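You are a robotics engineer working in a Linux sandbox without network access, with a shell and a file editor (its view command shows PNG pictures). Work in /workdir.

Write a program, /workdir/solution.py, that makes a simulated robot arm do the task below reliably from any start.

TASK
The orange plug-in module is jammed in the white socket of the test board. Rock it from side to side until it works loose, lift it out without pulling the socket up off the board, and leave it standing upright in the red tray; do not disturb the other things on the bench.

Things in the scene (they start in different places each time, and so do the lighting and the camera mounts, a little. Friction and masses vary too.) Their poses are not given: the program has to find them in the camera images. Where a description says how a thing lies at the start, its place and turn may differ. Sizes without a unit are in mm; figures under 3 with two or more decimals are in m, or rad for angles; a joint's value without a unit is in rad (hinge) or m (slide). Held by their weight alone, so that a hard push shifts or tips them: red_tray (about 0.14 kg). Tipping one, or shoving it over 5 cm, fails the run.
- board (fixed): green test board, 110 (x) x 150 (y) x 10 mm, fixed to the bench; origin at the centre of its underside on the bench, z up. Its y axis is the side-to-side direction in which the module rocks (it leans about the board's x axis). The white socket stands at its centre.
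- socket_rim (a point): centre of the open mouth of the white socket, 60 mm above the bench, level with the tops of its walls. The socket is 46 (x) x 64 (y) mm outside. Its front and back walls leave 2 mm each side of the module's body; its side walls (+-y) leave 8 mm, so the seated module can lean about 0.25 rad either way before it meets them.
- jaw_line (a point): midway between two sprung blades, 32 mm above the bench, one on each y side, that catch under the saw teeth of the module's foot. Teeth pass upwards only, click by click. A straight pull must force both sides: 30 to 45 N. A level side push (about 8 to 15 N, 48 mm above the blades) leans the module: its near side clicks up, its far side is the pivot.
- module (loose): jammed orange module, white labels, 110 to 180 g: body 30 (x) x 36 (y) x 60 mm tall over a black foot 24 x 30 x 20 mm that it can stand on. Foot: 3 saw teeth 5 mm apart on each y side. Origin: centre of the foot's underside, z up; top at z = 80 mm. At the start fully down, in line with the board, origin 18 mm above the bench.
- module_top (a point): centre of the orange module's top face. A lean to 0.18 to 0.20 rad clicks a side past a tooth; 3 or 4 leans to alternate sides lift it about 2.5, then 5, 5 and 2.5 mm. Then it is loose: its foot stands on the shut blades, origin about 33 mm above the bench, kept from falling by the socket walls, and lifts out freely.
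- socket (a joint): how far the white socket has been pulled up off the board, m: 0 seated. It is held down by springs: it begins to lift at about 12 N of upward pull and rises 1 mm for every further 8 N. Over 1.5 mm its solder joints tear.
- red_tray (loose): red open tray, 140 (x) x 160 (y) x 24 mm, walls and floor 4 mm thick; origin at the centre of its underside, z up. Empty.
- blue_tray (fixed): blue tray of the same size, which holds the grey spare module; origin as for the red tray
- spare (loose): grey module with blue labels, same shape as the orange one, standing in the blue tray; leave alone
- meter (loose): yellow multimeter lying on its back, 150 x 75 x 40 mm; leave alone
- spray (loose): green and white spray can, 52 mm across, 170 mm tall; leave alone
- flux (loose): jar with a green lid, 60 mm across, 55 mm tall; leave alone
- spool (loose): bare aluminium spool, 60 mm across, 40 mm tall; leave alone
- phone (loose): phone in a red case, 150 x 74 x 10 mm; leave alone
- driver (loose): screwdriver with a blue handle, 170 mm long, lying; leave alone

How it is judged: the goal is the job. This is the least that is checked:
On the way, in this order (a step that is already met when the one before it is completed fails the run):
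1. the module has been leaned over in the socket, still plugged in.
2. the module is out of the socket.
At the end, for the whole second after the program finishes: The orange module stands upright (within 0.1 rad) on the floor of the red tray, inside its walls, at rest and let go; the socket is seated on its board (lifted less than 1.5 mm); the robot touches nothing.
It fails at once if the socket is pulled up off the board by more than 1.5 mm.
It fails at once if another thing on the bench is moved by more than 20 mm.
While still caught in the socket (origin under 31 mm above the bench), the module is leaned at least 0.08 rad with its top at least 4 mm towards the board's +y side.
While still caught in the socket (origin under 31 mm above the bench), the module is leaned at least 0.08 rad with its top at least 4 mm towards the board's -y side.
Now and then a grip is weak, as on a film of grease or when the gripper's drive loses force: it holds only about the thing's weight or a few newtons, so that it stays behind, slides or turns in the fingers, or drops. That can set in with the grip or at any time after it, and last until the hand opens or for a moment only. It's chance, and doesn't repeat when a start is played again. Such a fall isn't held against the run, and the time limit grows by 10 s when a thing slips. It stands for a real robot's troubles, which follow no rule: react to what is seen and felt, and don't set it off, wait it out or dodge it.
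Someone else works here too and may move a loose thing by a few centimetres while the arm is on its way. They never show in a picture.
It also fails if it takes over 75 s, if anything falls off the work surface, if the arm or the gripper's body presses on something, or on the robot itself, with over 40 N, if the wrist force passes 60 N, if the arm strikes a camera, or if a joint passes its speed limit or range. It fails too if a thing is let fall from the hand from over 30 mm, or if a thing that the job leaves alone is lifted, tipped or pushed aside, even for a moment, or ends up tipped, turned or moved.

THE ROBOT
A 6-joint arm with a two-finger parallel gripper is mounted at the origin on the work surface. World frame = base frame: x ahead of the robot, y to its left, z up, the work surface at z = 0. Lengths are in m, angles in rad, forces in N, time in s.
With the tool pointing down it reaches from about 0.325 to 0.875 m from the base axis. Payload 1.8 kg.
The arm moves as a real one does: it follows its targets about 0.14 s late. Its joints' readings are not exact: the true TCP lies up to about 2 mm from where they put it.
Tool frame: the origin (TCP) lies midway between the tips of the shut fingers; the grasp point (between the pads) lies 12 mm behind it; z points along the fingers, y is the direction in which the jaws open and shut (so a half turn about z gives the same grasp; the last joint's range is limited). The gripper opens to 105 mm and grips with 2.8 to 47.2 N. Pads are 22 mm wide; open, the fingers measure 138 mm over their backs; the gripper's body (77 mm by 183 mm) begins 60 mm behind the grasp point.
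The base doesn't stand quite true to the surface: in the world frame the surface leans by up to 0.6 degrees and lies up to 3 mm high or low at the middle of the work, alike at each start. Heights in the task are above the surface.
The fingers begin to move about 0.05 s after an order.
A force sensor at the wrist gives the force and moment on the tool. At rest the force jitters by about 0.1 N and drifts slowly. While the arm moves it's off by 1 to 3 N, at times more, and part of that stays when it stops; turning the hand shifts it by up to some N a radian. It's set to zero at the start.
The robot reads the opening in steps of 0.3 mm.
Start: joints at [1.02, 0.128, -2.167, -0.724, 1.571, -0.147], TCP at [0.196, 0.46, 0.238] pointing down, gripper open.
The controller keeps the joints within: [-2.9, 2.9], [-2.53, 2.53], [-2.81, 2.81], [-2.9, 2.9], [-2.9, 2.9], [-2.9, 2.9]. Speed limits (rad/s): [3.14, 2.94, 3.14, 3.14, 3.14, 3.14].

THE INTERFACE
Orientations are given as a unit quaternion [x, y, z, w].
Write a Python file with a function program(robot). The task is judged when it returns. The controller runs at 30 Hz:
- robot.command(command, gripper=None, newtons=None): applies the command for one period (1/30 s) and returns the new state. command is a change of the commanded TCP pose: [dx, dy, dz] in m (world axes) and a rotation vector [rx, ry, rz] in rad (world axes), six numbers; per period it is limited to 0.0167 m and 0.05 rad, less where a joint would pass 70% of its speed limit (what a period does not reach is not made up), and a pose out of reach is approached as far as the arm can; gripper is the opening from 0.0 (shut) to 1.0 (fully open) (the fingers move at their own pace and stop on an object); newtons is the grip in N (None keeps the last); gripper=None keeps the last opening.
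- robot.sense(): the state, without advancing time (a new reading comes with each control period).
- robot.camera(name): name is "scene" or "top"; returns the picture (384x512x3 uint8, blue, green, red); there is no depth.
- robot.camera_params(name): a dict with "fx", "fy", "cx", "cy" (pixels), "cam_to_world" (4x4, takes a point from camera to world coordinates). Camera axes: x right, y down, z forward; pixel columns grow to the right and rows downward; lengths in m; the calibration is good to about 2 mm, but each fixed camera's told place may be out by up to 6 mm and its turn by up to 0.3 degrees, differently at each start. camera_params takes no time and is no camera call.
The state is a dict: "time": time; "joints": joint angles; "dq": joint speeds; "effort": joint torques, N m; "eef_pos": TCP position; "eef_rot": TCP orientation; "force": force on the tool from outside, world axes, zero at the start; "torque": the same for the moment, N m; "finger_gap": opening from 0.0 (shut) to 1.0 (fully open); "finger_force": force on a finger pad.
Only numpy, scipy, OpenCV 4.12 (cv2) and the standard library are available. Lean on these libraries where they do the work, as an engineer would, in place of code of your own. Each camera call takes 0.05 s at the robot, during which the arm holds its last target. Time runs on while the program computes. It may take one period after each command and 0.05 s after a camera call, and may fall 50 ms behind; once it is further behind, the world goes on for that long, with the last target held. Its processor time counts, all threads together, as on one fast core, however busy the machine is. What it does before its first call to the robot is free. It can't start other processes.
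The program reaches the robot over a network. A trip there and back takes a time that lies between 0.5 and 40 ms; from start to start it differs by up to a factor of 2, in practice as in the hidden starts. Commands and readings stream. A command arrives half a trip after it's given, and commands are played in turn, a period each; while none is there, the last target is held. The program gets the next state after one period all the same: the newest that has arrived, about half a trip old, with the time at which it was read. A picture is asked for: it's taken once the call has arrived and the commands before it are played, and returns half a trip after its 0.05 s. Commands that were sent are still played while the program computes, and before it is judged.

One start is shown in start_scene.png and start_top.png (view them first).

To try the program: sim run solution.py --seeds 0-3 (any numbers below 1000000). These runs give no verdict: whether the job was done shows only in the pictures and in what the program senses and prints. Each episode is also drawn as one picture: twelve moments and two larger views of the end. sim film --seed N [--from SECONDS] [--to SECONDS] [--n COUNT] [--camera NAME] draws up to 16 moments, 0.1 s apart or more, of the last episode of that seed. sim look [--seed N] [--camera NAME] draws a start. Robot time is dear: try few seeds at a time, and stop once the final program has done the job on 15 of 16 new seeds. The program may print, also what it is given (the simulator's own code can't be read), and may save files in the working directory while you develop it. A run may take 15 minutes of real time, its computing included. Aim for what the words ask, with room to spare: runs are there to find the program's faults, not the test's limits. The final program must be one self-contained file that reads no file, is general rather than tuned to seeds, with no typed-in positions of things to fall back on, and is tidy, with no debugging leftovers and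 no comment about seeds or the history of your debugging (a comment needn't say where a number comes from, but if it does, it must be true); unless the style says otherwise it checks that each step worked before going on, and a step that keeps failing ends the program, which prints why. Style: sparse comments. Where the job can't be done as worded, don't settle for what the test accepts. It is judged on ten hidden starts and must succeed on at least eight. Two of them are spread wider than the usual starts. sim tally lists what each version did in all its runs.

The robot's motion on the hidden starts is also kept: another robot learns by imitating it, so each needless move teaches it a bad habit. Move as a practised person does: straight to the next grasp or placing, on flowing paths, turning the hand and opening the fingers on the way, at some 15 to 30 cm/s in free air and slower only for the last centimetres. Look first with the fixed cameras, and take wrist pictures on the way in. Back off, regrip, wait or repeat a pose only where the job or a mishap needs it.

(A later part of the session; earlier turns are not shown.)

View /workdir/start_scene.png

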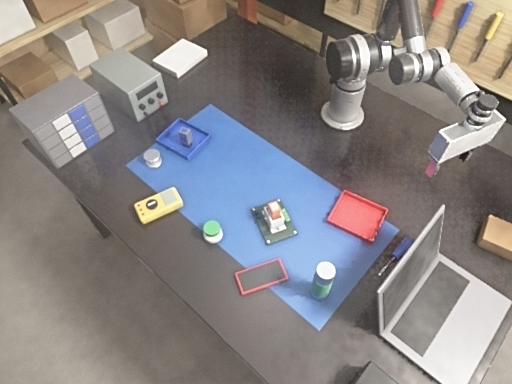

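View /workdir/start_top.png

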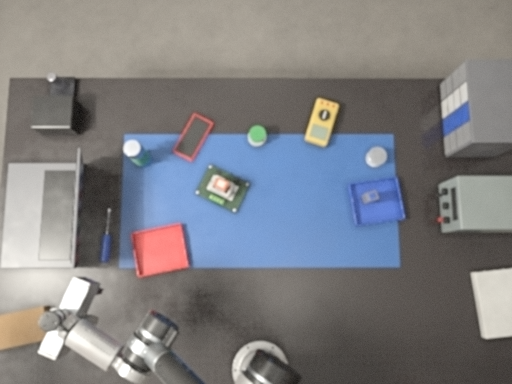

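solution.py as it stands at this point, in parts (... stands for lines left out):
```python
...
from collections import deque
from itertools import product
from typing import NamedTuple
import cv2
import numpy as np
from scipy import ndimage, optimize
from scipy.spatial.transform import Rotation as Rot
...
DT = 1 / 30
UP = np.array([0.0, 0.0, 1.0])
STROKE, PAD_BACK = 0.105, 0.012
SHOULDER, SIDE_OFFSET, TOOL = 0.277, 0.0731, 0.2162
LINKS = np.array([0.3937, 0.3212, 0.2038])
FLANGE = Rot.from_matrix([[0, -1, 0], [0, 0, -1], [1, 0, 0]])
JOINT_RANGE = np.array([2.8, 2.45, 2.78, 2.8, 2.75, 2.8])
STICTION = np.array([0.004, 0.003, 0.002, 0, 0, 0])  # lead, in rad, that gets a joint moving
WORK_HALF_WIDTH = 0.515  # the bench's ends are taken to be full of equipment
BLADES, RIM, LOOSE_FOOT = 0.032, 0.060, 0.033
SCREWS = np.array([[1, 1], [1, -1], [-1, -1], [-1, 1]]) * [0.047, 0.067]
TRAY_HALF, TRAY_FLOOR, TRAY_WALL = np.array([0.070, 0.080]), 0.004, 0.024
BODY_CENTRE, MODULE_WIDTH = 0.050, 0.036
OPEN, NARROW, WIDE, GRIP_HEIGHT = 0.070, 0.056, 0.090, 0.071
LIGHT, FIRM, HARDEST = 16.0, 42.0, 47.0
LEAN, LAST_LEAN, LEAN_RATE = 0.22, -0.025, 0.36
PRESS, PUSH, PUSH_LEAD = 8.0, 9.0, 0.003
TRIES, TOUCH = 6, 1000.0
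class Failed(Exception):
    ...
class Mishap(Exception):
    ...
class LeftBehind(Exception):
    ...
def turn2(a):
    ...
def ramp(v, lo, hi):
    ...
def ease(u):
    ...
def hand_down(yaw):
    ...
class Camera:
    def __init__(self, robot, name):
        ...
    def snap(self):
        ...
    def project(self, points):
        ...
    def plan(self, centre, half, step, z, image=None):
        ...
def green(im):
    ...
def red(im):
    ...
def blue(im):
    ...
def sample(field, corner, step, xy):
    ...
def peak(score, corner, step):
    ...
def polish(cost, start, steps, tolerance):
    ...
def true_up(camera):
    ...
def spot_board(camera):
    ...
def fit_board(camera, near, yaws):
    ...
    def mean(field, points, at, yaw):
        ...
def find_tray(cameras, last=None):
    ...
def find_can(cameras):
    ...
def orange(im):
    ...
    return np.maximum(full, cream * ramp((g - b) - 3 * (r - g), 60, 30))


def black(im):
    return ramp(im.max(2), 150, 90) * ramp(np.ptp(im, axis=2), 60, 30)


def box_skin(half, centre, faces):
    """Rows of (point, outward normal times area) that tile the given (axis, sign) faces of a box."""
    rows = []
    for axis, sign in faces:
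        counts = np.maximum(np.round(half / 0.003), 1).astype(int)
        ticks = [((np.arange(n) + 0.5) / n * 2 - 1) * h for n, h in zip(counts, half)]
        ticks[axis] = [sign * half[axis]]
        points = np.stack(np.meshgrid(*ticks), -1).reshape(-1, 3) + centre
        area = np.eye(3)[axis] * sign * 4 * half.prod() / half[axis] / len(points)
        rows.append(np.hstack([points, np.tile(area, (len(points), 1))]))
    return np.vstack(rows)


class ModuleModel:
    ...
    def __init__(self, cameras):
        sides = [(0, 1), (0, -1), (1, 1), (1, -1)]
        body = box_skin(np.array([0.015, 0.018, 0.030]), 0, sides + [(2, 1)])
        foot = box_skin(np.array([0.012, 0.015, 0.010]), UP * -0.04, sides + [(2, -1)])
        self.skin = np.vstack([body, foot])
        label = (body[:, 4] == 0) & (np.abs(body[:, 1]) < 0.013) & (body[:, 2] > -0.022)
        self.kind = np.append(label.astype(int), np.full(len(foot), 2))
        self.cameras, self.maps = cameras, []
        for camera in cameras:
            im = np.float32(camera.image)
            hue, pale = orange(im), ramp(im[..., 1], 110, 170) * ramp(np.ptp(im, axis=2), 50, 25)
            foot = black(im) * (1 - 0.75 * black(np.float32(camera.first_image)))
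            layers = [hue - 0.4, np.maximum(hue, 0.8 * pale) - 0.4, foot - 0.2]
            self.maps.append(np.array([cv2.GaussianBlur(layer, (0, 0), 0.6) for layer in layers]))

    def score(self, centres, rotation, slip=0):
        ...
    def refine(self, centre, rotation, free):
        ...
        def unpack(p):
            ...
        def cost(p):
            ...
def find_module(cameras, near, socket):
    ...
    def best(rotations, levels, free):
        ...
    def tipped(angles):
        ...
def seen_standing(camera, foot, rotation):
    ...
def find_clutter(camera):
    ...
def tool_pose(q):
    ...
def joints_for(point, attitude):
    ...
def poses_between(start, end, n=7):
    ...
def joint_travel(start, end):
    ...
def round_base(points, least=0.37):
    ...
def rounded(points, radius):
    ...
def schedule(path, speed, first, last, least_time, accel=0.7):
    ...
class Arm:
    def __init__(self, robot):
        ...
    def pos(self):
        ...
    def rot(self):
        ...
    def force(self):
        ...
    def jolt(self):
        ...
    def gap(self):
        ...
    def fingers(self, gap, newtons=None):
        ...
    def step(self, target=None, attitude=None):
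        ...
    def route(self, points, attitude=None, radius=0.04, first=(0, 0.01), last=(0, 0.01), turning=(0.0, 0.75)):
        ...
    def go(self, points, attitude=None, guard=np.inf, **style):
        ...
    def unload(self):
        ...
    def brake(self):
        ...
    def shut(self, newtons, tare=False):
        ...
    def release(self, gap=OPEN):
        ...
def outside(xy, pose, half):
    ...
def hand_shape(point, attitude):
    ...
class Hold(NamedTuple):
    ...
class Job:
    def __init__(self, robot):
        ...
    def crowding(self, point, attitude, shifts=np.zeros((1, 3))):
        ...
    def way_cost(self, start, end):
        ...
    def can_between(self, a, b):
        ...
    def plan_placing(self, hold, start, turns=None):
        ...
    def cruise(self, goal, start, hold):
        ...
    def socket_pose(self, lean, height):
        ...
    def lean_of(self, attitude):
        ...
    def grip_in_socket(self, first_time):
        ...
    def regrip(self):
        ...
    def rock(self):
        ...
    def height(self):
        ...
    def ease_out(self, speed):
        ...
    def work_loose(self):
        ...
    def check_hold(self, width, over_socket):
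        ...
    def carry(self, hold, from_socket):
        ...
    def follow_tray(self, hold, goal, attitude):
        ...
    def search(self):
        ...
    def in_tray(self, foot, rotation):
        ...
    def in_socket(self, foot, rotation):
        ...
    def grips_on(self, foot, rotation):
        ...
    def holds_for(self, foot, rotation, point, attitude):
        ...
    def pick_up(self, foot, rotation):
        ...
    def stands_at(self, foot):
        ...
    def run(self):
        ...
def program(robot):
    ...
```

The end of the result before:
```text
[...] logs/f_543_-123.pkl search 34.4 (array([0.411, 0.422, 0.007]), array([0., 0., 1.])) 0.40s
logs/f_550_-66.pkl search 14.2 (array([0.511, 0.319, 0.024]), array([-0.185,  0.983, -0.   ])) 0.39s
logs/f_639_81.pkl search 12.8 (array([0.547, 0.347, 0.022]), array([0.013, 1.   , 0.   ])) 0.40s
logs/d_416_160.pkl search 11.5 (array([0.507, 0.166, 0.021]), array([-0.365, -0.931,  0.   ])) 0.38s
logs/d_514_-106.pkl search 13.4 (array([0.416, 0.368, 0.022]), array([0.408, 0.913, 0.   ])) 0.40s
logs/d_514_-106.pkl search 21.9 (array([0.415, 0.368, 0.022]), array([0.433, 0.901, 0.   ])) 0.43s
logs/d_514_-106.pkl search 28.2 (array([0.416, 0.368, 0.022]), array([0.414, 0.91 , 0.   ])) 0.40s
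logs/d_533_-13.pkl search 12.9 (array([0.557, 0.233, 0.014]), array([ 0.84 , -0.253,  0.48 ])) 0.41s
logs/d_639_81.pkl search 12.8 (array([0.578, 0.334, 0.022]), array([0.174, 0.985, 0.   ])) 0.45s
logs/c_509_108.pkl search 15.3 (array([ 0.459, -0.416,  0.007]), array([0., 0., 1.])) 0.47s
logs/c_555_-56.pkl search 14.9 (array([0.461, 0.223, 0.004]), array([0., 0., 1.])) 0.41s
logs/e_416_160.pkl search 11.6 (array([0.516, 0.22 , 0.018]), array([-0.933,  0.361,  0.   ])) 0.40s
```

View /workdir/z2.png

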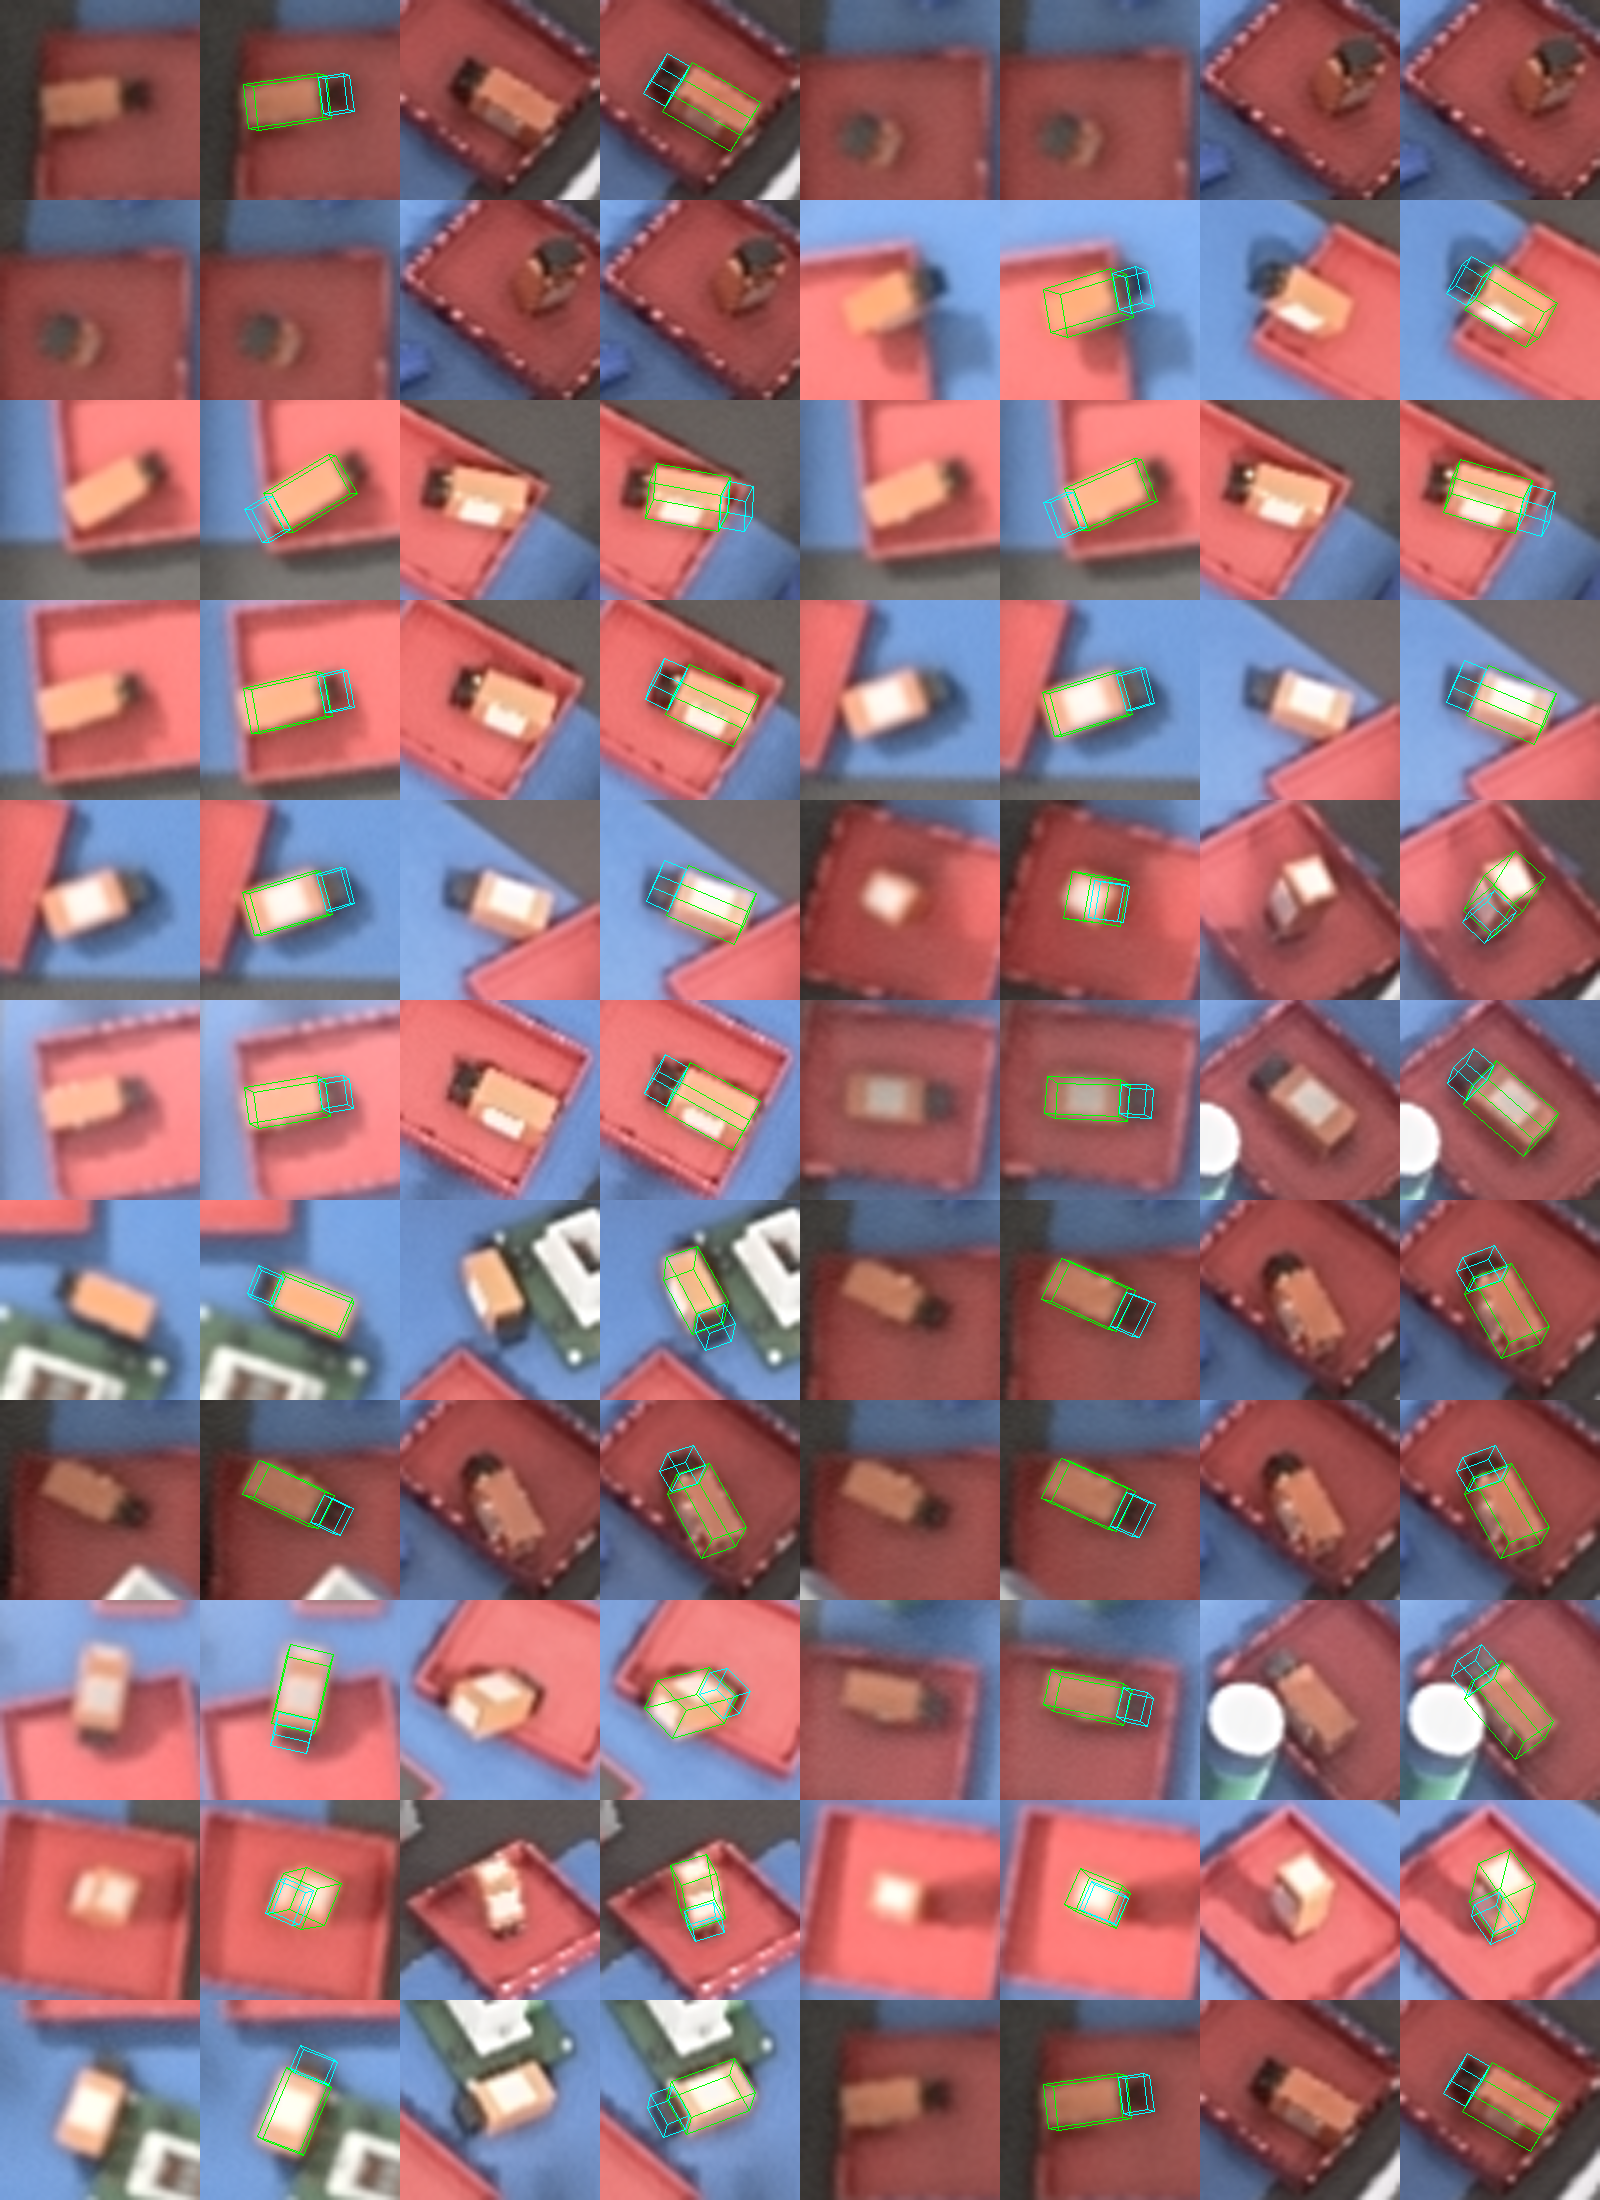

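```bash
cd /workdir; python3 - <<'E'
s=open('solution.py').read()
i=s.index("def black");j=s.index("def box_skin");s=s[:i]+s[j:]
a="            foot = black(im) * (1 - 0.75 * black(np.float32(camera.first_image)))\n"
assert a in s
s=s.replace(a,"""            darkened = ramp(im.max(2) / (camera.first_image.max(2) + 1.0), 0.9, 0.6)
            foot = darkened * ramp(im.max(2), 170, 110) * ramp(np.ptp(im, axis=2), 90, 50)
""")
open('solution.py','w').write(s)
E
python3 off.py logs/f_* logs/d_* logs/c_* logs/e_* | cut -c1-120; cat solution.py
```

```text
logs/f_514_-106.pkl search 13.4 (array([0.42 , 0.387, 0.022]), array([-0.15 ,  0.989,  0.   ])) 0.42s
logs/f_514_-106.pkl stand -0.67 lying -0.11 [ 13.986 -31.161] False
logs/f_514_-106.pkl search 31.5 (array([0.402, 0.405, 0.088]), array([-0.071, -0.05 , -0.996])) 0.45s
logs/f_514_-106.pkl search 34.1 (array([0.403, 0.405, 0.089]), array([-0.091, -0.069, -0.994])) 0.48s
logs/f_530_55.pkl search 12.8 (array([0.424, 0.206, 0.046]), array([-0.256,  0.925, -0.281])) 0.36s
logs/f_530_55.pkl stand 0.77 lying 1.70 [17.863 -0.346] False
logs/f_530_55.pkl search 26.5 (array([0.371, 0.298, 0.022]), array([-0.464,  0.886,  0.   ])) 0.37s
logs/f_530_55.pkl stand 0.71 lying 1.62 [14.807  9.016] False
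logs/f_530_55.pkl search 37.8 (array([0.37 , 0.297, 0.022]), array([-0.346,  0.938,  0.   ])) 0.35s
logs/f_530_55.pkl stand 0.62 lying 1.55 [15.217 13.742] False
logs/f_530_55.pkl search 49.1 (array([0.378, 0.298, 0.021]), array([-0.263,  0.965,  0.   ])) 0.36s
logs/f_530_55.pkl stand -0.00 lying 0.82 [658.424 181.48 ] False
logs/f_543_-123.pkl search 13.3 (array([0.383, 0.257, 0.018]), array([-0.318,  0.948,  0.   ])) 0.39s
logs/f_543_-123.pkl search 20.2 (array([0.382, 0.257, 0.019]), array([-0.312,  0.95 ,  0.   ])) 0.37s
logs/f_543_-123.pkl stand 0.29 lying 0.62 [ 42.981 -22.823] False
logs/f_543_-123.pkl search 34.4 (array([0.412, 0.423, 0.004]), array([0., 0., 1.])) 0.38s
logs/f_550_-66.pkl search 14.2 (array([0.511, 0.32 , 0.023]), array([-0.2 ,  0.98,  0.  ])) 0.37s
logs/f_550_-66.pkl stand 0.82 lying 0.76 [ 27.881 -56.784] False
logs/f_639_81.pkl search 12.8 (array([0.548, 0.347, 0.021]), array([-0.008,  1.   , -0.   ])) 0.38s
logs/f_639_81.pkl stand 0.68 lying 0.80 [ 29.319 -54.619] False
logs/d_416_160.pkl search 11.5 (array([0.508, 0.165, 0.021]), array([-0.384, -0.923,  0.   ])) 0.37s
logs/d_514_-106.pkl search 13.4 (array([0.417, 0.368, 0.021]), array([0.395, 0.919, 0.   ])) 0.39s
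logs/d_514_-106.pkl search 21.9 (array([0.418, 0.368, 0.021]), array([0.383, 0.924, 0.   ])) 0.39s
logs/d_514_-106.pkl search 28.2 (array([0.417, 0.368, 0.021]), array([0.402, 0.916, 0.   ])) 0.39s
logs/d_533_-13.pkl search 12.9 (array([0.557, 0.232, 0.015]), array([ 0.847, -0.241,  0.474])) 0.36s
logs/d_639_81.pkl search 12.8 (array([0.577, 0.334, 0.022]), array([0.183, 0.983, 0.   ])) 0.43s
logs/c_509_108.pkl stand 1.16 lying 1.32 [ 2.168 -6.864] True
logs/c_509_108.pkl search 15.3 (array([ 0.459, -0.416,  0.007]), array([0., 0., 1.])) 0.37s
logs/c_555_-56.pkl stand 0.80 lying 0.65 [-1.776  2.807] True
logs/c_555_-56.pkl search 14.9 (array([0.461, 0.223, 0.004]), array([0., 0., 1.])) 0.38s
logs/c_593_97.pkl stand 1.01 lying 0.93 [-3.803 -1.234] True
logs/c_627_15.pkl stand 1.35 lying 1.21 [ 1.947 -0.444] True
logs/c_637_4.pkl stand 1.03 lying 1.12 [-2.3   -2.457] True
logs/c_672_8.pkl stand 0.74 lying 0.57 [-3.471 -2.253] True
logs/c_672_8.pkl search 15.4 (array([0.62 , 0.267, 0.007]), array([0., 0., 1.])) 0.37s
logs/c_672_8.pkl search 17.9 (array([0.62 , 0.267, 0.007]), array([0., 0., 1.])) 0.35s
logs/e_416_160.pkl search 11.6 (array([0.516, 0.221, 0.018]), array([-0.935,  0.355,  0.   ])) 0.38s
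logs/e_416_160.pkl stand -0.17 lying 1.20 [ 38.971 129.727] False
logs/e_514_-106.pkl search 13.4 (array([0.425, 0.368, 0.019]), array([0.294, 0.956, 0.   ])) 0.39s
logs/e_514_-106.pkl search 21.2 (array([0.424, 0.368, 0.019]), array([0.301, 0.954, 0.   ])) 0.38s
logs/e_514_-106.pkl search 28.3 (array([0.425, 0.368, 0.019]), array([0.291, 0.957, 0.   ])) 0.42s
logs/e_514_-106.pkl search 35.7 (array([0.426, 0.368, 0.019]), array([0.26 , 0.966, 0.   ])) 0.39s
logs/e_514_-106.pkl search 50.8 (array([0.385, 0.442, 0.022]), array([ 0.34, -0.94,  0.  ])) 0.37s
logs/e_514_-106.pkl search 59.5 (array([0.39 , 0.442, 0.021]), array([ 0.287, -0.958,  0.   ])) 0.38s
logs/e_639_81.pkl search 12.8 (array([0.577, 0.343, 0.021]), array([0.335, 0.942, 0.   ])) 0.38s
"""Rock the jammed module out of its socket and stand it in the red tray."""
from collections import deque
from itertools import product
from typing import NamedTuple

import cv2
import numpy as np
from scipy import ndimage, optimize
from scipy.spatial.transform import Rotation as Rot

cv2.setNumThreads(1)

DT = 1 / 30
UP = np.array([0.0, 0.0, 1.0])

STROKE, PAD_BACK = 0.105, 0.012
SHOULDER, SIDE_OFFSET, TOOL = 0.277, 0.0731, 0.2162
LINKS = np.array([0.3937, 0.3212, 0.2038])
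FLANGE = Rot.from_matrix([[0, -1, 0], [0, 0, -1], [1, 0, 0]])
JOINT_RANGE = np.array([2.8, 2.45, 2.78, 2.8, 2.75, 2.8])
STICTION = np.array([0.004, 0.003, 0.002, 0, 0, 0])  # lead, in rad, that gets a joint moving
WORK_HALF_WIDTH = 0.515  # the bench's ends are taken to be full of equipment

BLADES, RIM, LOOSE_FOOT = 0.032, 0.060, 0.033
SCREWS = np.array([[1, 1], [1, -1], [-1, -1], [-1, 1]]) * [0.047, 0.067]
TRAY_HALF, TRAY_FLOOR, TRAY_WALL = np.array([0.070, 0.080]), 0.004, 0.024
BODY_CENTRE, MODULE_WIDTH = 0.050, 0.036

OPEN, NARROW, WIDE, GRIP_HEIGHT = 0.070, 0.056, 0.090, 0.071
LIGHT, FIRM, HARDEST = 16.0, 42.0, 47.0
LEAN, LAST_LEAN, LEAN_RATE = 0.22, -0.025, 0.36
PRESS, PUSH, PUSH_LEAD = 8.0, 9.0, 0.003
TRIES, TOUCH = 6, 1000.0


class Failed(Exception):
    """The job cannot go on."""


class Mishap(Exception):
    """The module is not in the hand and has to be looked for."""


class LeftBehind(Exception):
    """The module is still in the socket."""


def turn2(a):
    return np.array([[np.cos(a), -np.sin(a)], [np.sin(a), np.cos(a)]])


def ramp(v, lo, hi):
    return np.clip((v - lo) / (hi - lo), 0, 1)


def ease(u):
    u = np.clip(u, 0, 1)
    return u * u * (3 - 2 * u)


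def hand_down(yaw):
    return Rot.from_euler('xz', [np.pi, yaw])


# ---------------------------------------------------------------- vision

class Camera:
    def __init__(self, robot, name):
        self.robot, self.name = robot, name
        p = robot.camera_params(name)
        self.K = np.array([[p['fx'], 0, p['cx']], [0, p['fy'], p['cy']], [0, 0, 1]])
        pose = np.array(p['cam_to_world'])
        self.R, self.eye = pose[:3, :3], pose[:3, 3]
        self.snap()
        self.first_image = self.image

    def snap(self):
        self.image = self.robot.camera(self.name)

    def project(self, points):
        q = (points - self.eye) @ self.R @ self.K.T
        return q[..., :2] / q[..., 2:]

    def plan(self, centre, half, step, z, image=None):
        """The picture laid on the level plane z, rows along x and columns along y, and its corner."""
        n = int(round(2 * half / step)) + 1
        corner = np.asarray(centre[:2]) - half
        axes = np.column_stack([[0, step, 0], [step, 0, 0], np.append(corner, z) - self.eye])
        plan = cv2.warpPerspective(self.image if image is None else image, self.K @ self.R.T @ axes, (n, n),
                                   flags=cv2.INTER_LINEAR | cv2.WARP_INVERSE_MAP)
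        return plan.astype(np.float32), corner


def green(im):
    b, g, r = cv2.split(im)
    return ramp((g - np.maximum(b, r)) / (g + 20), 0.02, 0.08)


def red(im):
    b, g, r = cv2.split(im)
    return ramp((r - np.maximum(b, g)) / (r + 20), 0.12, 0.25) * ramp((g - b) / (r + 20), 0.12, 0.07)


def blue(im):
    b, g, r = cv2.split(im)
    return ramp((b - r) / (b + 20), 0.12, 0.22)


def sample(field, corner, step, xy):
    return ndimage.map_coordinates(field, np.moveaxis((xy - corner) / step, -1, 0), order=1)


def peak(score, corner, step):
    return corner + step * np.array(np.unravel_index(score.argmax(), score.shape))


def polish(cost, start, steps, tolerance):
    simplex = np.vstack([np.zeros(len(start)), np.eye(len(start))])
    fit = optimize.minimize(lambda u: cost(start + u * steps), simplex[0], method='Nelder-Mead',
                            options=dict(initial_simplex=simplex, xatol=tolerance, fatol=np.inf))
    return start + fit.x * steps, fit.fun


def true_up(camera):
    """Shift the camera so that the robot's round base flange is seen at the origin."""
    step = 0.0015
    plan, corner = camera.plan((0, 0), 0.135, step, 0.006)
    angles = np.linspace(-1.9, 1.9, 48) + np.arctan2(camera.eye[1], camera.eye[0])
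    rays = np.column_stack([np.cos(angles), np.sin(angles)])
    radii = np.arange(0.06, 0.115, 0.0005)
    profiles = sample(plan.mean(2), corner, step, rays[:, None] * radii[:, None])
    edge = rays * radii[ndimage.gaussian_filter1d(profiles, 4, axis=1, order=1).argmin(1), None]
    fit = optimize.least_squares(lambda p: np.linalg.norm(edge - p[:2], axis=1) - p[2],
                                 [0, 0, 0.085], loss='cauchy', f_scale=0.001)
    if np.mean(np.abs(fit.fun) < 0.0015) > 0.6 and np.linalg.norm(fit.x[:2]) < 0.02:
        camera.eye[:2] -= fit.x[:2]


def spot_board(camera):
    """Rough place of the board: a pale core in a green ring."""
    step = 0.005
    plan, corner = camera.plan((0.55, 0), 0.45, step, 0.012)
    r = np.hypot(*np.mgrid[-16:17, -16:17]) * step
    ring, core = np.float32((r > 0.04) & (r < 0.07)), np.float32(r < 0.022)
    pale = ramp(plan[..., 2] - plan[..., 0], -15, 0) * ramp(plan[..., 2], 90, 150)
    score = cv2.filter2D(green(plan), -1, ring / ring.sum()) * cv2.filter2D(pale, -1, core / core.sum())
    if score.max() < 0.06:
        raise Failed('the board is not in view')
    return peak(score, corner, step)


def fit_board(camera, near, yaws):
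    """(x, y, yaw) of the board from its four corner screws."""
    step = 0.0015
    plan, corner = camera.plan(near, 0.129, step, 0.012)
    disc = cv2.getStructuringElement(cv2.MORPH_ELLIPSE, (13, 13))
    spots = np.sqrt(cv2.GaussianBlur(cv2.morphologyEx(plan[..., 2], cv2.MORPH_TOPHAT, disc), (0, 0), 1.5))
    laminate = green(plan)
    border = np.array([[x, y] for x in (-0.04, 0, 0.04) for y in (-0.055, 0.055)]
                      + [[x, y] for x in (-0.045, 0.045) for y in (-0.04, 0, 0.04)])
    centres = near + np.mgrid[-8:9, -8:9].reshape(2, -1).T * 0.003

    def mean(field, points, at, yaw):
        return sample(field, corner, step, at[..., None, :] + points @ turn2(yaw).T).mean(-1)

    scores = np.array([mean(spots, SCREWS, centres, a) * (0.3 + mean(laminate, border, centres, a)) for a in yaws])
    i, j = np.unravel_index(scores.argmax(), scores.shape)
    return polish(lambda p: -mean(spots, SCREWS, p[:2], p[2]), np.append(centres[j], yaws[i]),
                  np.array([0.002, 0.002, 0.02]), 0.05)[0]


def find_tray(cameras, last=None):
    """(x, y, yaw) of the red tray; where it is partly hidden, the fit nearest to the last one."""
    if last is None:
        step = 0.008
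        plan, corner = cameras[0].plan((0.5, 0), 0.68, step, 0.012)
        near, yaws = peak(cv2.blur(red(plan), (15, 15)), corner, step), np.arange(-1.57, 1.57, 0.1)
    else:
        near, yaws = last[:2], last[2] + np.arange(-4, 5) * 0.1
    step, reach = 0.004, 20
    plans = [c.plan(near, 0.2, step, 0.012)[0] for c in cameras]
    seen = np.max([red(p) for p in plans], axis=0)
    evidence = seen - (1 - seen) * np.max([blue(p) for p in plans], axis=0)
    cells = np.moveaxis(np.mgrid[-30:31, -30:31], 0, -1) * step
    shift = np.hypot(*np.mgrid[-reach:reach + 1, -reach:reach + 1]) * step
    best = (-np.inf,)
    for yaw in yaws:
        shape = np.float32(ramp((TRAY_HALF - np.abs(cells @ turn2(yaw))).min(-1), -step, step))
        score = cv2.matchTemplate(evidence, shape / shape.sum(), cv2.TM_CCORR)
        if last is not None:
            score = score - 0.5 * shift - 0.03 * abs(yaw - last[2])
        if score.max() > best[0]:
            best = (score.max(), *peak(score, near - reach * step, step), yaw)
    if last is None and best[0] < 0.4:
        raise Failed('the red tray is not in view')
    return np.array(best[1:]) if best[0] > 0.15 else last


def find_can(cameras):
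    """Place of the spray can, the one loose thing tall enough to meet the gripper's body, or None."""
    step, score = 0.006, 1.0
    for camera in cameras:
        cap, corner = camera.plan((0.55, 0), 0.6, step, 0.168)
        white = ramp(cap.min(2), 110, 190) * ramp(np.ptp(cap, axis=2), 45, 25)
        body = np.mean([green(camera.plan((0.55, 0), 0.6, step, z)[0]) for z in (0.03, 0.06)], axis=0)
        score = score * cv2.blur(white, (6, 6)) * (0.1 + cv2.blur(body, (5, 5)))
    return peak(score, corner, step) if score.max() > 0.03 else None


def orange(im):
    """Orange, or the cream it washes out to in strong light."""
    b, g, r = cv2.split(im)
    full = ramp((g - b) / (r + 20), 0.04, 0.11) * ramp((r - g) / (r + 20), 0.05, 0.12) * ramp(r, 80, 120)
    cream = ramp(r - b, 6, 18) * ramp(g / (r + 1), 0.6, 0.7) * ramp(r, 150, 190) * ramp(g - b, -12, 0)
    return np.maximum(full, cream * ramp((g - b) - 3 * (r - g), 60, 30))


def box_skin(half, centre, faces):
    """Rows of (point, outward normal times area) that tile the given (axis, sign) faces of a box."""
    rows = []
    for axis, sign in faces:
        counts = np.maximum(np.round(half / 0.003), 1).astype(int)
        ticks = [((np.arange(n) + 0.5) / n * 2 - 1) * h for n, h in zip(counts, half)]
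        ticks[axis] = [sign * half[axis]]
        points = np.stack(np.meshgrid(*ticks), -1).reshape(-1, 3) + centre
        area = np.eye(3)[axis] * sign * 4 * half.prod() / half[axis] / len(points)
        rows.append(np.hstack([points, np.tile(area, (len(points), 1))]))
    return np.vstack(rows)


class ModuleModel:
    """Scores poses (body centre, rotation) of the module by the colours under its visible faces."""

    def __init__(self, cameras):
        sides = [(0, 1), (0, -1), (1, 1), (1, -1)]
        body = box_skin(np.array([0.015, 0.018, 0.030]), 0, sides + [(2, 1)])
        foot = box_skin(np.array([0.012, 0.015, 0.010]), UP * -0.04, sides + [(2, -1)])
        self.skin = np.vstack([body, foot])
        label = (body[:, 4] == 0) & (np.abs(body[:, 1]) < 0.013) & (body[:, 2] > -0.022)
        self.kind = np.append(label.astype(int), np.full(len(foot), 2))
        self.cameras, self.maps = cameras, []
        for camera in cameras:
            im = np.float32(camera.image)
            hue, pale = orange(im), ramp(im[..., 1], 110, 170) * ramp(np.ptp(im, axis=2), 50, 25)
            darkened = ramp(im.max(2) / (camera.first_image.max(2) + 1.0), 0.9, 0.6)
            foot = darkened * ramp(im.max(2), 170, 110) * ramp(np.ptp(im, axis=2), 90, 50)
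            layers = [hue - 0.4, np.maximum(hue, 0.8 * pale) - 0.4, foot - 0.2]
            self.maps.append(np.array([cv2.GaussianBlur(layer, (0, 0), 0.6) for layer in layers]))

    def score(self, centres, rotation, slip=0):
        """Score for each centre; `slip` is how far off the last camera is taken to see things."""
        matrix = rotation.as_matrix()
        points, areas = self.skin[:, :3] @ matrix.T, self.skin[:, 3:] @ matrix.T
        total = 0
        for camera, maps in zip(self.cameras, self.maps):
            sight = camera.eye - centres[0]
            weight = areas @ sight / np.linalg.norm(sight)
            seen = weight > 0
            off = slip if camera is self.cameras[-1] else 0
            u, v = np.moveaxis(camera.project(centres[:, None] + points[seen] + off), -1, 0)
< truncated lines 306-699 >
...e Mishap('the fingers found no module in the socket')

    def regrip(self):
        """Let go and take a fresh hold where the module leans."""
        arm = self.arm
        print('The grip slipped in the socket; taking a new hold.')
        lean = np.clip(self.lean_of(arm.rot), -0.17, 0.17) if self.leans else 0
        arm.release()
        point, attitude = self.socket_pose(lean, GRIP_HEIGHT + 0.003 * min(self.leans_made, 4))
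        arm.go([point], attitude)
        if not arm.shut(FIRM):
            raise Mishap('the fingers found no module in the socket')

    def rock(self):
        """Make the leans still due, pressing lightly so that the socket is never pulled; False on a slip."""
        arm = self.arm
        arm.fingers(0, FIRM)
        sweep, ends = [self.lean_of(arm.attitude)], []
        for goal in self.leans:
            n = int((abs(goal - sweep[-1]) / LEAN_RATE + 0.2) / DT)
            sweep.extend(sweep[-1] + (goal - sweep[-1]) * (1 - np.cos(np.pi * np.arange(1, n + 1) / n)) / 2)
            ends.append(len(sweep) - 1)
        sweep = np.array(sweep)
        # The module climbs as it turns on one blade, except while it sinks back onto a tooth it has passed.
        sinking = (np.abs(sweep) > 0.17) & (np.diff(np.abs(sweep), prepend=0) < 0)
        climb = np.cumsum(np.abs(np.diff(sweep, prepend=sweep[0])) * np.where(sinking, -0.015, 0.012))
        poses = [self.socket_pose(lean, height) for lean, height in zip(sweep, self.height() + climb)]
        # Pushing into the lean keeps the foot off the blade that is about to snap in, where it can wedge.
        sense = np.tanh(np.gradient(sweep, DT) / 0.12)
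        across = self.frame.apply([0, PUSH_LEAD, 0])
        joints = np.array([joints_for(point + across * way, attitude) for (point, attitude), way in zip(poses, sense)])
        if np.isnan(joints).any():
            raise Failed('the socket is out of reach for rocking')
        leads = STICTION * np.tanh(np.gradient(joints, DT, axis=0) / 0.01)
        leads[-4:] *= np.linspace(0.75, 0, 4)[:, None]
        asked = joints_for(arm.target, arm.attitude)
        drift = tool_pose(asked - np.clip(asked - arm.state['joints'], -STICTION, STICTION))[0] - poses[0][0]
        narrowest = arm.gap
        lowest = self.height() + np.minimum(climb, max(0.0125 - 0.005 * self.leans_made, 0)) - 0.006
        for k in range(1, len(sweep)):
            error = self.frame.inv().apply(arm.force) - [0, -PUSH * sense[k], PRESS * min(0.3 + k * DT, 1)]
            drift += self.frame.apply(error * [0.0003, 0.0004, 0.0004 if error[2] > 0 else 0.0009]) * DT
            point, attitude = tool_pose(joints[k] + leads[k])
            arm.step(point + drift + UP * 0.00013 * min(error[2], 0), attitude)
            narrowest = min(narrowest, arm.gap)
            if arm.slack > 5 or arm.gap > narrowest + 0.002 or self.height() < lowest[k]:
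                return False
            if k in ends:
                self.leans.pop(0)
                self.leans_made += 1
        return True

    def height(self):
        """Height the TCP would have if the leaning hand were stood upright over the blades."""
        return BLADES + (self.arm.pos[2] - BLADES) / np.cos(self.lean_of(self.arm.rot))

    def ease_out(self, speed):
        """Draw the module up with a few newtons at most; True if it comes."""
        arm = self.arm
        start = arm.pos[2]
        q = joints_for(arm.target, arm.attitude)
        rising = joints_for(arm.target + UP * 0.005, arm.attitude) - q
        arm.step(*tool_pose(q + STICTION * np.tanh(rising / 0.002)))
        for _ in range(75):
            arm.step(arm.target + np.minimum((arm.force + UP * 9) * [0.0004, 0.0004, 0.002], speed) * DT)
            if arm.force[2] < -11:
                break
            if arm.pos[2] - start > (0.004 if arm.force[2] > -5 else 0.008):
                return True
        arm.step(np.append(arm.target[:2], arm.pos[2] - 0.003))
        return False

    def work_loose(self):
        """Free the gripped module; returns how it is held."""
        arm = self.arm
        for _ in range(TRIES):
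            start = self.height()
            if self.leans and not self.rock():
                self.regrip()
                continue
            hang = arm.pos[2] - LOOSE_FOOT
            came = self.ease_out(0.02 if self.height() > start + 0.012 else 0.008)
            if arm.slack > 1 or arm.gap > MODULE_WIDTH + 0.0015:
                self.regrip()
            elif came:
                return Hold(UP * hang, self.upright)
            else:
                print('The module is still caught; rocking again.')
                self.leans = [-LEAN, LEAN, LAST_LEAN]
        raise Failed('the module does not come loose')

    def check_hold(self, width, over_socket):
        arm = self.arm
        if arm.slack > 1:
            arm.fingers(0, HARDEST)
        if arm.gap < width - 0.005:
            straight = over_socket and np.linalg.norm(arm.pos[:2] - self.board[:2]) < 0.012
            arm.fingers(WIDE if straight else 0)
            arm.brake()
            raise (LeftBehind if straight else Mishap)('the module slipped out of the fingers')

    def carry(self, hold, from_socket):
        """Take the module to the tray, feel for its floor and let go; returns where it was set down."""
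        arm = self.arm
        arm.fingers(0, LIGHT)
        width, start = min(arm.gap, MODULE_WIDTH), arm.target
        lifted = start + UP * (0.066 if from_socket else 0.1)
        _, goal, attitude = self.plan_placing(hold, (lifted, arm.attitude))
        if goal is None:
            raise Failed('there is no room for the hand at the tray')
        above = np.append(goal[:2], self.cruise(goal, start, hold))
        lifted[2] = max(lifted[2], above[2])
        track, attitudes = arm.route([lifted, above, goal + UP * 0.007], attitude, radius=0.03, first=(0, 0.02),
                                     last=(0.02, 0.04), turning=(0.22, 0.7))
        near = np.linalg.norm((track - goal)[:, :2], axis=1) < 0.012
        look = np.flatnonzero(~near)[-1] if not near.all() else int(track[:, 2].argmax())
        shift, touched = np.zeros(3), False
        for k, pose in enumerate(zip(track, attitudes)):
            arm.step(pose[0] + shift * ease((k - look) / min(14, len(track) - 1 - look)), pose[1])
            self.check_hold(width, from_socket)
            if from_socket and arm.pos[2] < start[2] + 0.02 and k < look and arm.force[2] < -16:
                arm.unload()
                raise Failed('the module snagged on its way out of the socket')
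            if k == look:
                shift = self.follow_tray(hold, goal, attitude)
            touched = k > look + 4 and arm.jolt[2] > 5
            # After a slip the module may hang lower than thought, so the floor is felt for from higher up.
            if touched or (k > look and arm.newtons == HARDEST and arm.target[2] < goal[2] + 0.035):
                break
        goal = goal + shift
        while not touched and arm.target[2] > goal[2] - 0.012:
            arm.step(arm.target + np.append(np.clip((goal - arm.target)[:2], -0.002, 0.002), -0.016 * DT))
            self.check_hold(width, False)
            touched = arm.jolt[2] > 3
        arm.unload()
        foot = arm.pos + arm.rot.apply(hold.base)
        arm.release(OPEN if from_socket else NARROW)
        back = arm.target + arm.attitude.apply(UP * -0.05)
        arm.go([back, back + UP * 0.05], radius=0.02)
        return np.append(foot[:2], TRAY_FLOOR)

    def follow_tray(self, hold, goal, attitude):
        """Look at the tray once more; the change of goal that its new place calls for."""
        scene, before = self.cameras[1], self.tray
        scene.snap()
        tray = find_tray([scene], before)
        if np.linalg.norm((tray - before)[:2]) < 0.012:
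            return np.zeros(3)
        self.tray = tray
        _, moved, _ = self.plan_placing(hold._replace(attitude=attitude), (goal, attitude), [0])
        return np.append((tray - before)[:2], 0) if moved is None else moved - goal

    def search(self):
        """Swing the hand out of the cameras' way and find the module."""
        arm = self.arm
        near = arm.pos[:2]
        bearing = np.arctan2(near[1], near[0])
        for swing in (-0.55, 0.55):
            aside = np.append(turn2(bearing + swing) @ [0.45, 0], 0.25)
            raised = np.append(arm.target[:2], max(0.2, arm.target[2]))
            attitude = min((hand_down(yaw) for yaw in np.arange(12) * np.pi / 6),
                           key=lambda a: self.way_cost((raised, arm.attitude), (aside, a))
                           + (a * arm.attitude.inv()).magnitude())
            arm.fingers(OPEN)
            arm.go([raised, aside], attitude, turning=(0.2, 1.0))
            for camera in self.cameras:
                camera.snap()
            self.tray = find_tray(self.cameras, self.tray)
            found = find_module(self.cameras, near, self.board)
            if found:
                return found
        raise Failed('the module is lost from view')

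    def in_tray(self, foot, rotation):
        return (rotation.apply(UP)[2] > 0.985 and foot[2] < 0.016
                and outside(foot[:2], self.tray, TRAY_HALF) < -0.014)

    def in_socket(self, foot, rotation):
        return rotation.apply(UP)[2] > 0.9 and outside(foot[:2], self.board, [0.015, 0.022]) < 0 and foot[2] < 0.05

    def grips_on(self, foot, rotation):
        """(cost, TCP, attitude, approach) of the grips that can be taken on the fallen module, best first."""
        arm, grips = self.arm, []
        for side, slant, flip in product(np.arange(4) * np.pi / 2, (0, 0.35, 0.6, 0.8, 1.0, 1.2, 1.57, 2.0, 2.4),
                                         (0, np.pi)):
            attitude = rotation * Rot.from_euler('ZY', [side, slant]) * hand_down(flip)
            jaws, pointing = attitude.apply([[0, 1, 0], UP])
            if pointing[2] > -0.55 or abs(jaws[2]) > 0.6:
                continue
            along = np.array([0.064, 0.056, 0.046, 0.036] if slant > 0.5 else [0.064])
            depth, along = (a.ravel() for a in np.meshgrid([PAD_BACK, 0.006, 0, -0.005], along))
            shifts = rotation.apply(along[:, None] * UP) + depth[:, None] * pointing
            costs = self.crowding(foot, attitude, shifts) + 60 * np.abs(along - 0.056) + 150 * (PAD_BACK - depth)
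            point = foot + shifts[costs.argmin()]
            before = point - 0.06 * pointing
            above = np.append(before[:2], max(before[2] + 0.05, 0.2))
            cost = costs.min() + 4 * abs(jaws[2]) + 2 * (1 + pointing[2]) + self.crowding(before, attitude)[0]
            if cost < TOUCH and np.isfinite(joint_travel((above, attitude), (point, attitude))):
                cost += self.way_cost((arm.target, arm.attitude), (above, attitude))
                grips.append((cost, point, attitude, [above, before, point]))
        return sorted((grip for grip in grips if grip[0] < TOUCH), key=lambda grip: grip[0])

    def holds_for(self, foot, rotation, point, attitude):
        """(penalty, hold): stand the module up or, failing that, lay it in the tray with its top to the middle."""
        axis = rotation.apply(UP)
        if axis @ attitude.apply(UP) < -0.3:
            stand = Rot.align_vectors([UP], [axis])[0]
            yield 0, Hold(attitude.inv().apply(foot - point), stand * attitude, headroom=0.13)
        if abs(axis[2]) < 0.9:
            jaws, inward = attitude.apply([0, 1, 0]), np.array([0, -np.sign(self.tray[1]), 0])
            lay = min((Rot.align_vectors([inward, [sign, 0, 0]], [axis, jaws])[0] for sign in (1, -1)),
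                      key=lambda r: (r * attitude).apply(UP)[2])
            belly = foot + 0.04 * axis - lay.inv().apply(UP * 0.017)
            hold = Hold(attitude.inv().apply(belly - point), lay * attitude, headroom=0.15, leeway=0.3, standing=False)
            yield 25, hold._replace(turns=np.array([-0.4, 0, 0.4]))
            yield 45, hold

    def pick_up(self, foot, rotation):
        """Grip the fallen module at a slant from which it can be set down; returns how it is held."""
        arm, best = self.arm, (TOUCH,)
        for cost, point, attitude, way in self.grips_on(foot, rotation):
            for penalty, hold in self.holds_for(foot, rotation, point, attitude):
                if cost + penalty < best[0]:
                    total = cost + penalty + self.plan_placing(hold, (point + UP * 0.1, attitude))[0]
                    best = min(best, (total, point, attitude, way, hold), key=lambda plan: plan[0])
        if best[0] >= TOUCH:
            raise Failed('the module lies where the hand cannot get at it')
        _, point, attitude, way, hold = best
        arm.fingers(NARROW)
        clear = arm.go(way, attitude, guard=6, last=(0.038, 0.018), turning=(0, 0.4))
        top = max(foot[2], (foot + rotation.apply(UP * 0.07))[2]) + 0.012
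        deep_enough = clear or arm.pos[2] < top - 0.005 and np.linalg.norm(point - arm.pos) < 0.022
        if not clear:
            self.bumps += [arm.pos + attitude.apply([0, y * (NARROW / 2 + 0.005), 0]) + UP * 0.003 for y in (-1, 1)]
            arm.go([arm.target + UP * 0.002])
        if not (deep_enough and arm.shut(LIGHT)):
            arm.release(NARROW)
            arm.go([way[1]])
            raise Mishap('the grip on the fallen module missed')
        self.bumps = []
        return hold._replace(base=hold.base + arm.rot.inv().apply(point - arm.pos) * [1, 0, 1])

    def stands_at(self, foot):
        scene = self.cameras[1]
        scene.snap()
        self.tray = find_tray([scene], self.tray)
        jaws = self.arm.attitude.apply([0, 1, 0])
        rotation = Rot.from_euler('z', np.arctan2(-jaws[0], jaws[1]))
        return self.in_tray(foot, rotation) and seen_standing(scene, foot, rotation)

    def run(self):
        fallen = None
        for attempt in range(TRIES):
            try:
                if fallen:
                    hold = self.pick_up(*fallen)
                else:
                    self.grip_in_socket(attempt == 0)
                    hold = self.work_loose()
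                foot = self.carry(hold, not fallen)
                if hold.standing and self.stands_at(foot):
                    return
                print('The module is not yet seen standing in the tray; looking closer.')
            except LeftBehind:
                print('The module stayed in the socket; gripping again.')
                continue
            except Mishap as what:
                print(f'Mishap: {what}.')
            found = self.search()
            if self.in_tray(*found):
                return
            fallen = None if self.in_socket(*found) else found
        raise Failed('the module could not be stood in the tray')


def program(robot):
    try:
        Job(robot).run()
        print('The module stands in the red tray.')
    except Failed as why:
        print(f'Stopped: {why}.')
```

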